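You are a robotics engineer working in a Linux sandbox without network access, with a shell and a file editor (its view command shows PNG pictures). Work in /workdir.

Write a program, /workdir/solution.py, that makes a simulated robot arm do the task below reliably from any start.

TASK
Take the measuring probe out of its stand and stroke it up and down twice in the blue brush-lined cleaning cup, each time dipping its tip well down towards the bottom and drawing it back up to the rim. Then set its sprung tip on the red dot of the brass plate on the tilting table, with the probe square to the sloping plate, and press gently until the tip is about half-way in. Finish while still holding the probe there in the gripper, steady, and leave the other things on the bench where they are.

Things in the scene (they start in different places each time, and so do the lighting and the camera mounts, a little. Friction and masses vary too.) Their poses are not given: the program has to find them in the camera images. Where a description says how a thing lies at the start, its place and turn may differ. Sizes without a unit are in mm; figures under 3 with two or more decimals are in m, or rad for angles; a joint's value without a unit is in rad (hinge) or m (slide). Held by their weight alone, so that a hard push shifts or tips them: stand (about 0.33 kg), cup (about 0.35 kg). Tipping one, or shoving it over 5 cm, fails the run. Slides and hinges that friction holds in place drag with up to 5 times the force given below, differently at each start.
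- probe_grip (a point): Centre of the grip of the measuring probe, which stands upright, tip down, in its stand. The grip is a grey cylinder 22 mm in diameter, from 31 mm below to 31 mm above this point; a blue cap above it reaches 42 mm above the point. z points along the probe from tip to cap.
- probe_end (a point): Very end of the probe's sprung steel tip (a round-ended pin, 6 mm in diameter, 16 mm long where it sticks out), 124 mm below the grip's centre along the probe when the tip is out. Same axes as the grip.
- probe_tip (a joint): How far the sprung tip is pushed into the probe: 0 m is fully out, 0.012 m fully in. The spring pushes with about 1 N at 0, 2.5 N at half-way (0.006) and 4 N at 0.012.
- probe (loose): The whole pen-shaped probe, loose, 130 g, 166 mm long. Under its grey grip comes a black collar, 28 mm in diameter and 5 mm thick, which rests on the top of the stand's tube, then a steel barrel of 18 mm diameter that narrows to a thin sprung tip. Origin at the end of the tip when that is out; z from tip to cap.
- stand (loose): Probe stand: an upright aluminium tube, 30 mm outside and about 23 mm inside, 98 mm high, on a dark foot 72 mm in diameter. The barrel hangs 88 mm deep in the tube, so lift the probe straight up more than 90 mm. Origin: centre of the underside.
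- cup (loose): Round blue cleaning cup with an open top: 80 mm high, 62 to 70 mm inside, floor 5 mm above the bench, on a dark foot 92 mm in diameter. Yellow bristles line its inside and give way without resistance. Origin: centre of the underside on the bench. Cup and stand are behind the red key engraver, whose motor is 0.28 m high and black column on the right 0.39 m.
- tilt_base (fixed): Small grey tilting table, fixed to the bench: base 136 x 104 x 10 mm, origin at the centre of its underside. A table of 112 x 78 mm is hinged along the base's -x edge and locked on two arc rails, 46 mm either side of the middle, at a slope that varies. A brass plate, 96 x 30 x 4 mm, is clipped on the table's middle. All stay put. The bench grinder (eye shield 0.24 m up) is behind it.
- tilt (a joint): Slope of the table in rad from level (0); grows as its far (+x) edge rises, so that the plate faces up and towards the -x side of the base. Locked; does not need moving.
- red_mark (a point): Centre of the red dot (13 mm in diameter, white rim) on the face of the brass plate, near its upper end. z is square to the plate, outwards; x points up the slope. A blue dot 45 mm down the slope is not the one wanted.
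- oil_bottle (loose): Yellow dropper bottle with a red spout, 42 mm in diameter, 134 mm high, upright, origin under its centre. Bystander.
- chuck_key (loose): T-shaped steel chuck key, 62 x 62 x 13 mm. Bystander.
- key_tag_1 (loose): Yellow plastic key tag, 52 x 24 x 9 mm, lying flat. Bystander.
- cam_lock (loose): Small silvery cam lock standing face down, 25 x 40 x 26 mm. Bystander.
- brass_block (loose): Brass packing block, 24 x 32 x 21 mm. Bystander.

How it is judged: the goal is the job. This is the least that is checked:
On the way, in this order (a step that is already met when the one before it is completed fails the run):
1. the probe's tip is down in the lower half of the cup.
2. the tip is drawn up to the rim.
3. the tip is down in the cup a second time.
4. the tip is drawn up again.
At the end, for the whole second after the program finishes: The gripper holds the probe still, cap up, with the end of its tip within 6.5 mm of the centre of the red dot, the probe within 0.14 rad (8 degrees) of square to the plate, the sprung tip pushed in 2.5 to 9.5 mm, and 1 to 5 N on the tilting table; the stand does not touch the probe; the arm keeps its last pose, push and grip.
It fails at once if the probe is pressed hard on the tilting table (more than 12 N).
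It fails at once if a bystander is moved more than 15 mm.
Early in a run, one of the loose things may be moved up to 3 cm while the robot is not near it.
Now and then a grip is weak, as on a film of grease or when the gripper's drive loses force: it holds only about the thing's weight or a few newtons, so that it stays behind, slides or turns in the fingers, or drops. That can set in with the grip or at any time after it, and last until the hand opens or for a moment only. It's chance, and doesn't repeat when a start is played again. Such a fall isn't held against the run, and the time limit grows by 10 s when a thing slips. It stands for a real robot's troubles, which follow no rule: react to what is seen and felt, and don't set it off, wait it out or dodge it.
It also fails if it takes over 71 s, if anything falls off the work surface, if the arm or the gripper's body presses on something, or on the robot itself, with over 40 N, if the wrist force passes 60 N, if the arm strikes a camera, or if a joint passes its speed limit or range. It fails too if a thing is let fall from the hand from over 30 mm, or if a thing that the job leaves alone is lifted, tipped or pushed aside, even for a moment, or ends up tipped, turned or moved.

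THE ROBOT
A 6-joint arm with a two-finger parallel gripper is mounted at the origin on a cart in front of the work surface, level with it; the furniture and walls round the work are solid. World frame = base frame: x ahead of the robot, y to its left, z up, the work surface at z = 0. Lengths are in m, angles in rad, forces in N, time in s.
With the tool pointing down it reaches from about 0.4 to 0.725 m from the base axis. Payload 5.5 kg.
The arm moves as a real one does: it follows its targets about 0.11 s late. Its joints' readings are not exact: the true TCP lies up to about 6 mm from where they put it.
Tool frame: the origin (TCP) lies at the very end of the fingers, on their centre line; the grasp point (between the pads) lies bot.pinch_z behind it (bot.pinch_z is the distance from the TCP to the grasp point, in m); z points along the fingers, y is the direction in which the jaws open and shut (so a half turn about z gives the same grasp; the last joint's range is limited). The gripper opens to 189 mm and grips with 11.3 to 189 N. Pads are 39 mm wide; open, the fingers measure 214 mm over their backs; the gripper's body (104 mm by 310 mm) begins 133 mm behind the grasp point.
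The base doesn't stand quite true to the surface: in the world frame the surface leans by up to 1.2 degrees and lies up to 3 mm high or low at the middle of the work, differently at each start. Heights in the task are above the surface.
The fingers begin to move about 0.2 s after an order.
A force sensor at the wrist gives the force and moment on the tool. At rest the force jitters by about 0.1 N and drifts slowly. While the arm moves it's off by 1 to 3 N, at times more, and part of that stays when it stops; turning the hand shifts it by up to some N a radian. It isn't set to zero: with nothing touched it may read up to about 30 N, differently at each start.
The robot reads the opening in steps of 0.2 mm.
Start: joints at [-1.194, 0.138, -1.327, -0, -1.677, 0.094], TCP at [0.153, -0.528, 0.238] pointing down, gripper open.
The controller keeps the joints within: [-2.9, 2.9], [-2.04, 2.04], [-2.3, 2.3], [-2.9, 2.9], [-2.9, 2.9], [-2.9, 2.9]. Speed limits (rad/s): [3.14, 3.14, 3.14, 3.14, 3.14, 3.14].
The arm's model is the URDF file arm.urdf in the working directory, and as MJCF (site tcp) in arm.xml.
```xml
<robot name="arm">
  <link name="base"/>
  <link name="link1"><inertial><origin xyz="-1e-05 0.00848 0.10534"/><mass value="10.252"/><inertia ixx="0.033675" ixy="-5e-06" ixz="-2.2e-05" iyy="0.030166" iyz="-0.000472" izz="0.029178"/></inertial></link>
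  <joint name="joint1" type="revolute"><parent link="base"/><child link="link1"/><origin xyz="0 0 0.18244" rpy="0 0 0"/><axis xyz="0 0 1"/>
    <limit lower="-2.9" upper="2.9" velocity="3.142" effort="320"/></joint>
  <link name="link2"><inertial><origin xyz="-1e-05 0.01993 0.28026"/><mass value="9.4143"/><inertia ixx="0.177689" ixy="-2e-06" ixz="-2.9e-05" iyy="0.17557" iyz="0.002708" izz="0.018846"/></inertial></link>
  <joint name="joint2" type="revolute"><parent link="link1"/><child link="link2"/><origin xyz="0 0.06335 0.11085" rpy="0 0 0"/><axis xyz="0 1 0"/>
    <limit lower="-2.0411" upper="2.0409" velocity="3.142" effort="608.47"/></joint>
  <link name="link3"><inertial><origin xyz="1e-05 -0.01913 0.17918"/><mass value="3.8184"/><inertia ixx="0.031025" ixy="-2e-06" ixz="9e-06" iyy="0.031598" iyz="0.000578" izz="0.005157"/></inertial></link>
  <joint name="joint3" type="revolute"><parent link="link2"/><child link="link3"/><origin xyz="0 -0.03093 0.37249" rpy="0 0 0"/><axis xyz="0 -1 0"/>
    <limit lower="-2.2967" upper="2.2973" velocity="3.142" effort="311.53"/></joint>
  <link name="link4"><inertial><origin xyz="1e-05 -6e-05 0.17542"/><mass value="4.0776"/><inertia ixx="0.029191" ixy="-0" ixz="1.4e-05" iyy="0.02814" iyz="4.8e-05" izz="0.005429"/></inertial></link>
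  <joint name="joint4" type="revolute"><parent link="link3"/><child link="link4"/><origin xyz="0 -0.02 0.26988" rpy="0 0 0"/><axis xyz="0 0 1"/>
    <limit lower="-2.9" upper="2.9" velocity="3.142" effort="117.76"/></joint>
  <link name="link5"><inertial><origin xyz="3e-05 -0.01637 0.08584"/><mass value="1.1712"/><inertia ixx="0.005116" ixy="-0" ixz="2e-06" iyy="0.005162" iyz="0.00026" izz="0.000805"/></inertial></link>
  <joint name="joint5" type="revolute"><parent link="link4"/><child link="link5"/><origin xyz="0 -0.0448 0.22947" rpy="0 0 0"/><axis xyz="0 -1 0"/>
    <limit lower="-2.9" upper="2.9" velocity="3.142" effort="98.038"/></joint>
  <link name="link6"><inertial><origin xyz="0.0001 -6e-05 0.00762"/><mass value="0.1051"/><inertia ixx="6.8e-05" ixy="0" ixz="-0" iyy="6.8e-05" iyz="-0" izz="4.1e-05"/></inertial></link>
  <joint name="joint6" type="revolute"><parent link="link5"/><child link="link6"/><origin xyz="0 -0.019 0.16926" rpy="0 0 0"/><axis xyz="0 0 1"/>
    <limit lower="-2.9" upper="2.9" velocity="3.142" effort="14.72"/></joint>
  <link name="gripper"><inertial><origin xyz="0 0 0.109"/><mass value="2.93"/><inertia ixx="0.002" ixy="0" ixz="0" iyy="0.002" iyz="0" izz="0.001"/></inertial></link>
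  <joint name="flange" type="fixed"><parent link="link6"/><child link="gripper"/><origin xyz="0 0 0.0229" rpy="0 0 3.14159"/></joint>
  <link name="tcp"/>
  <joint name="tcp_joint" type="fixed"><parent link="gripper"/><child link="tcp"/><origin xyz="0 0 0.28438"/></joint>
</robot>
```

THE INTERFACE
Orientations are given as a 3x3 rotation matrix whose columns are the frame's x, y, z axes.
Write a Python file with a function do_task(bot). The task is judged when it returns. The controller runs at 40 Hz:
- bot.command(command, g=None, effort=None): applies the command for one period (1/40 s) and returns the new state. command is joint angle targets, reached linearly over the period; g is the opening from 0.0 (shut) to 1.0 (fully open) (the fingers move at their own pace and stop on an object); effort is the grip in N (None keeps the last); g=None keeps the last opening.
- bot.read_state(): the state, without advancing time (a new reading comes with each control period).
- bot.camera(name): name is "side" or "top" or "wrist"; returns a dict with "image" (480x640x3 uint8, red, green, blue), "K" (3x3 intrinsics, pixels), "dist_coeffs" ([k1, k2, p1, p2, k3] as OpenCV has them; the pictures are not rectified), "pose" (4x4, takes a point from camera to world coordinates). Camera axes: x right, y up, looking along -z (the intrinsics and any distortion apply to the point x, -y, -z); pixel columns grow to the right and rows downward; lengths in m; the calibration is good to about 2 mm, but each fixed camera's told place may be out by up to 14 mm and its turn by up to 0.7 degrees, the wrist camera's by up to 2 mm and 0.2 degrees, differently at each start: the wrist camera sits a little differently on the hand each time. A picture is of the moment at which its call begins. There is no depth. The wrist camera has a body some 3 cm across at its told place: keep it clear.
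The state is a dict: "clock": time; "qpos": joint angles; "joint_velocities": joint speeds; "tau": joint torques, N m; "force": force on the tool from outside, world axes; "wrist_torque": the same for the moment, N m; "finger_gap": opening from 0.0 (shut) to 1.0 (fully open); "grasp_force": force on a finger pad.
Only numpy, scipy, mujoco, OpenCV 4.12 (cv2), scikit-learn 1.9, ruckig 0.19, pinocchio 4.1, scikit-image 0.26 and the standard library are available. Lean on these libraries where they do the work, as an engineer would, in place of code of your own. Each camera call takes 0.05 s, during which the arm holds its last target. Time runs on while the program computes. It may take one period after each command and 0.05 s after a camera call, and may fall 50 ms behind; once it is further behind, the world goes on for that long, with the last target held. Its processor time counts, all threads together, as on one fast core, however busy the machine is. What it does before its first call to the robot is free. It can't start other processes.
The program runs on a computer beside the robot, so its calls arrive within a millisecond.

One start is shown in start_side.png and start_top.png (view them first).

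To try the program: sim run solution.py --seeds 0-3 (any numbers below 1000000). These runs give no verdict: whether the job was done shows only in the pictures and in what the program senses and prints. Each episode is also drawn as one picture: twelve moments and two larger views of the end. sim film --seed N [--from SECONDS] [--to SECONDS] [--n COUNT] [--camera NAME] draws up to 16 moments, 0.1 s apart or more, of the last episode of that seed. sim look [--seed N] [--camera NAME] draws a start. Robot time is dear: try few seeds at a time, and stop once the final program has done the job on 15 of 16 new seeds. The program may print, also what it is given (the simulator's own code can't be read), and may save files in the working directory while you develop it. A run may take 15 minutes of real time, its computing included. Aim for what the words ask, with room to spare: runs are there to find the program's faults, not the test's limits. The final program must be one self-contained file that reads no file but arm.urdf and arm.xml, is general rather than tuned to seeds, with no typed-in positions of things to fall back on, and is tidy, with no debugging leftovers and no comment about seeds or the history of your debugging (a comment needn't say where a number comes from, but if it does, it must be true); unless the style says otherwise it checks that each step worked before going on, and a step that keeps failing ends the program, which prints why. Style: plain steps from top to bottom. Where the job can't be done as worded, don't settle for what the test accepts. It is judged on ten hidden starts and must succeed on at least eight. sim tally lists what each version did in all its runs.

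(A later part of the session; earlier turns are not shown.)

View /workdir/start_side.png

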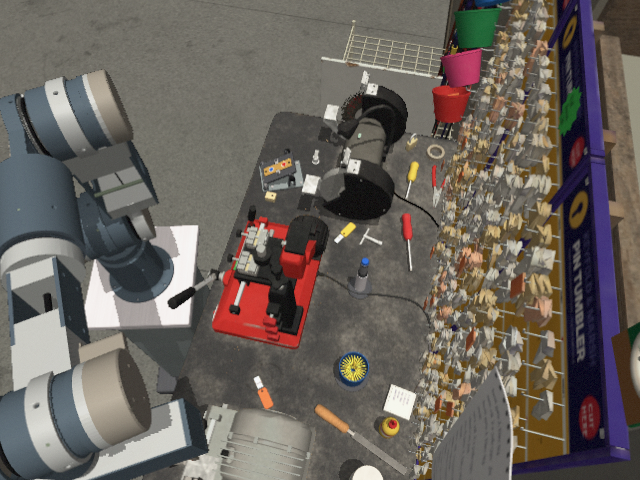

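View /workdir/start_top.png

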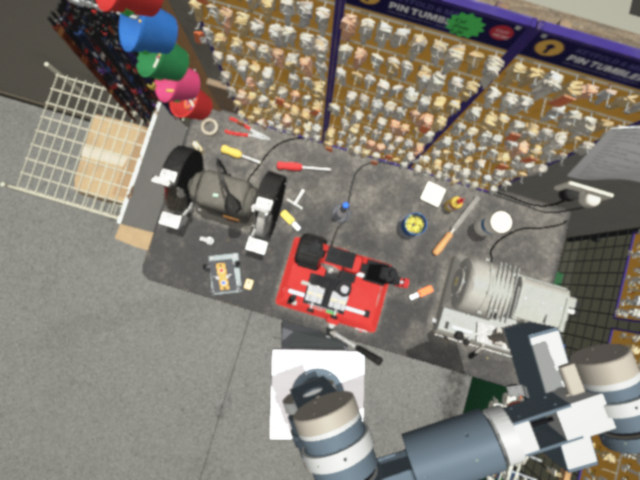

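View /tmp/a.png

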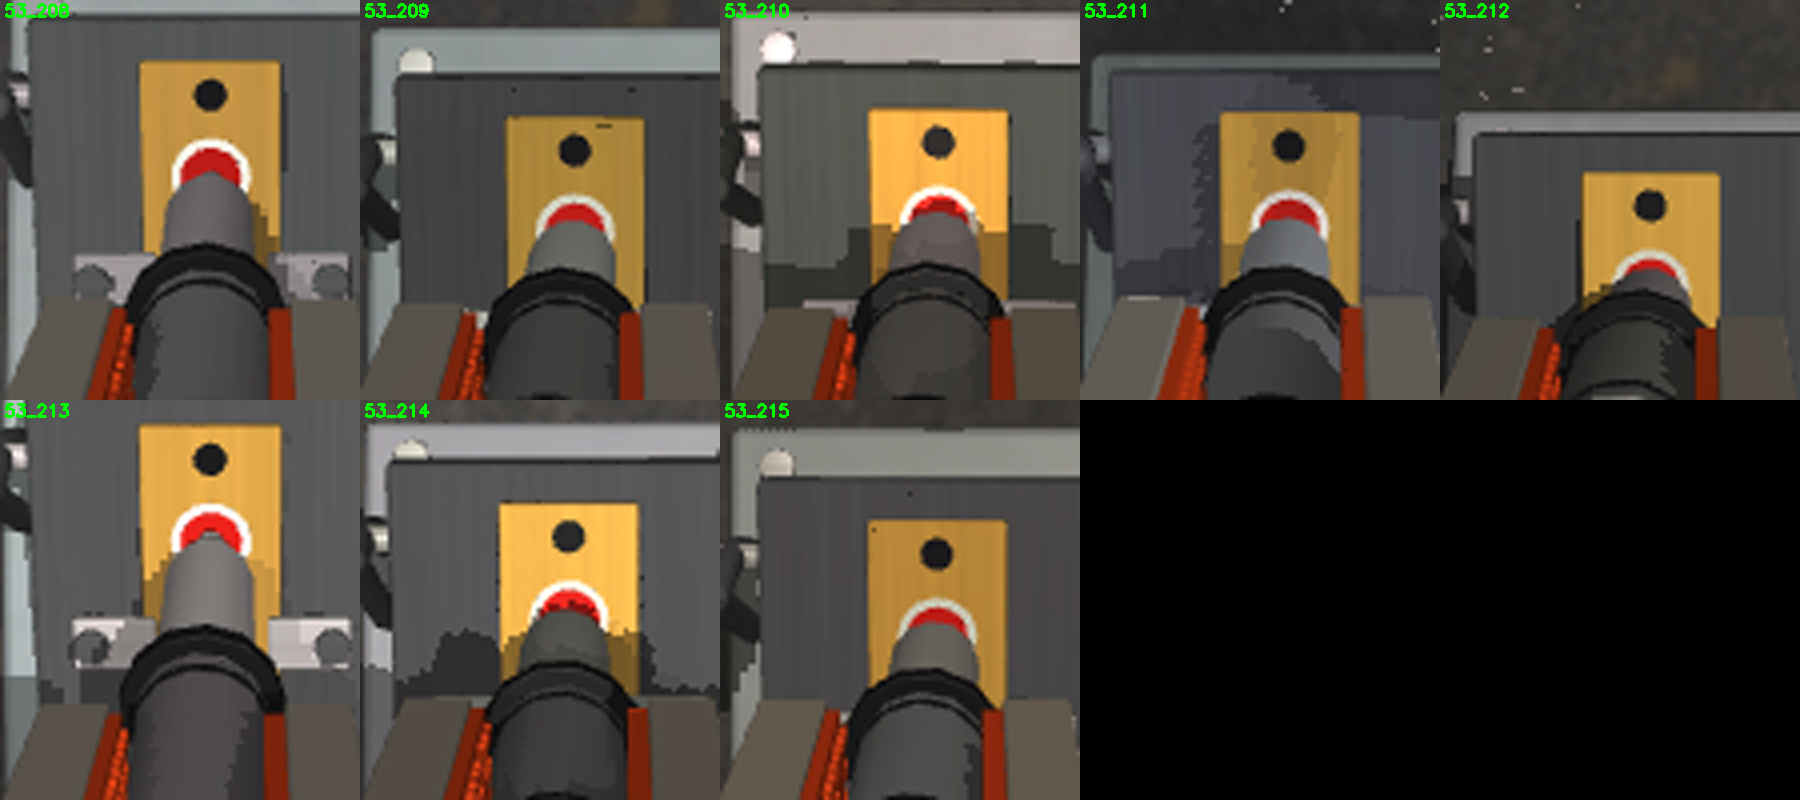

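```bash
cd /workdir; sim film --seed 200 --from 15.3 --to 18.3 --n 12 --camera wrist; sim tally
```

View /workdir/pics/film_45_200.png

```text
picture: /workdir/pics/part_4_200.png
versions 1-1: 6 runs
version 2, dev/survey.py: 1 runs, on seeds 0; peak wrist force 4 N, highest fall 0 mm, largest shift of a thing to be left alone 0 mm
version 3, dev/try.py: 1 runs, on seeds 0; peak wrist force 6 N, highest fall 0 mm, largest shift of a thing to be left alone 0 mm
version 4, dev/try.py: 4 runs, on seeds 0-3; peak wrist force 8 N, highest fall 0 mm, largest shift of a thing to be left alone 0 mm
version 5, dev/try.py: 6 runs, on seeds 3-8; peak wrist force 9 N, highest fall 0 mm, largest shift of a thing to be left alone 0 mm
version 6, dev/try.py: 3 runs, on seeds 9-11; peak wrist force 8 N, highest fall 20 mm, largest shift of a thing to be left alone 0 mm
version 7, solution.py: 8 runs, on seeds 100-107; peak wrist force 8 N, highest fall 0 mm, largest shift of a thing to be left alone 0 mm
version 8, dev/try.py: 1 runs, on seeds 106; peak wrist force 5 N, highest fall 0 mm, largest shift of a thing to be left alone 0 mm
version 9, dev/try.py: 3 runs, on seeds 7-8,106; peak wrist force 30 N, highest fall 4 mm, largest shift of a thing to be left alone 0 mm
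version 10, dev/try.py: 2 runs, on seeds 7-8; peak wrist force 8 N, highest fall 0 mm, largest shift of a thing to be left alone 0 mm
version 11, dev/try.py: 1 runs, on seeds 7; peak wrist force 7 N, highest fall 2 mm, largest shift of a thing to be left alone 0 mm
version 12, dev/try.py: 1 runs, on seeds 12; peak wrist force 7 N, highest fall 14 mm, largest shift of a thing to be left alone 0 mm
version 13, solution.py as it stands: 16 runs, on seeds 200-215; peak wrist force 10 N, highest fall 0 mm, largest shift of a thing to be left alone 0 mm
```

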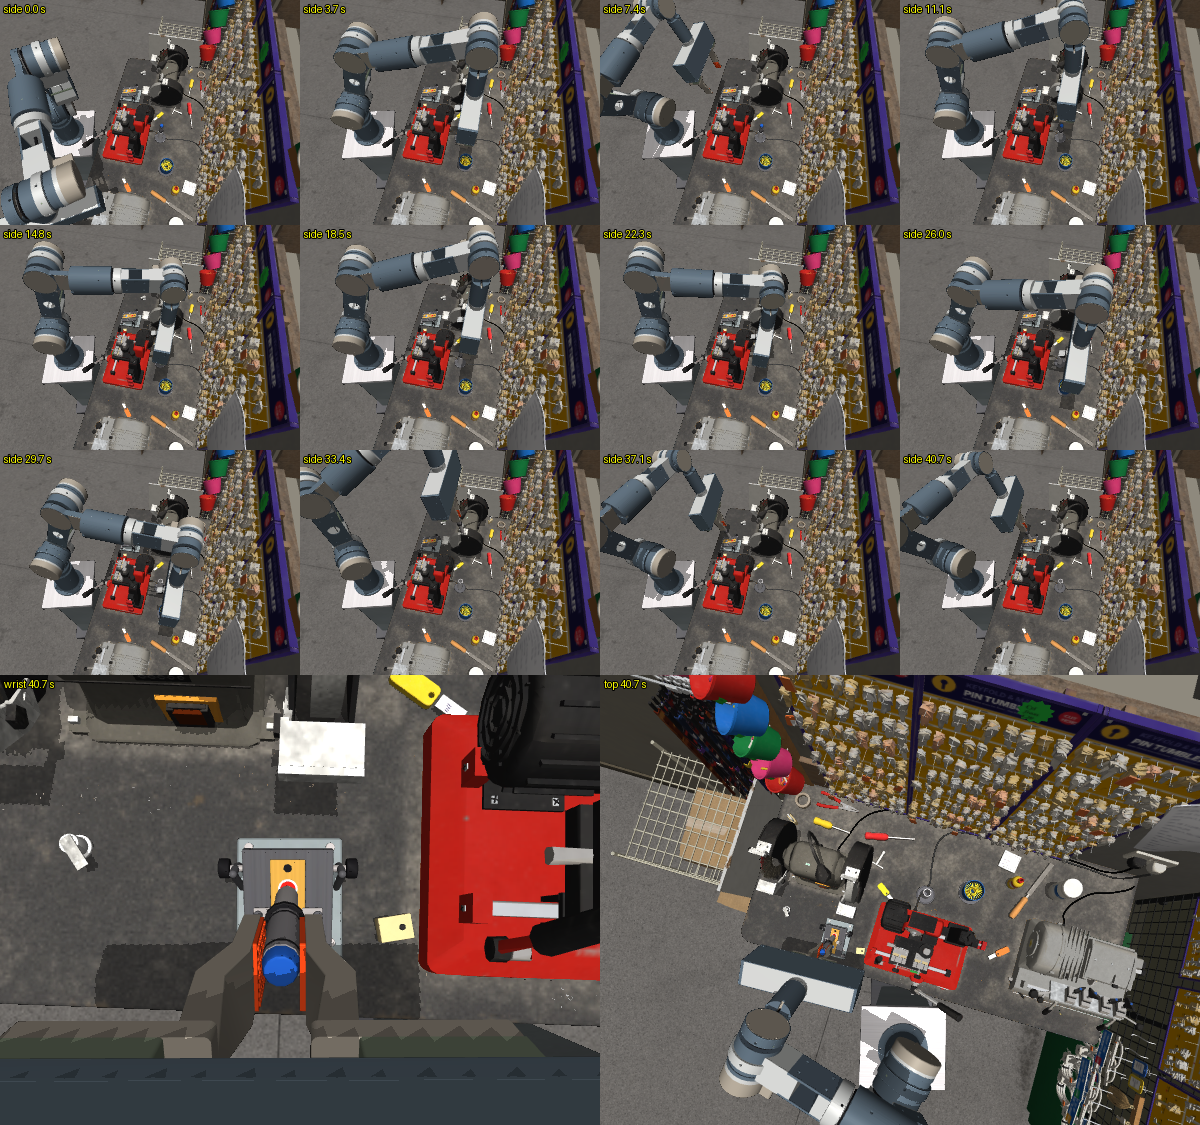

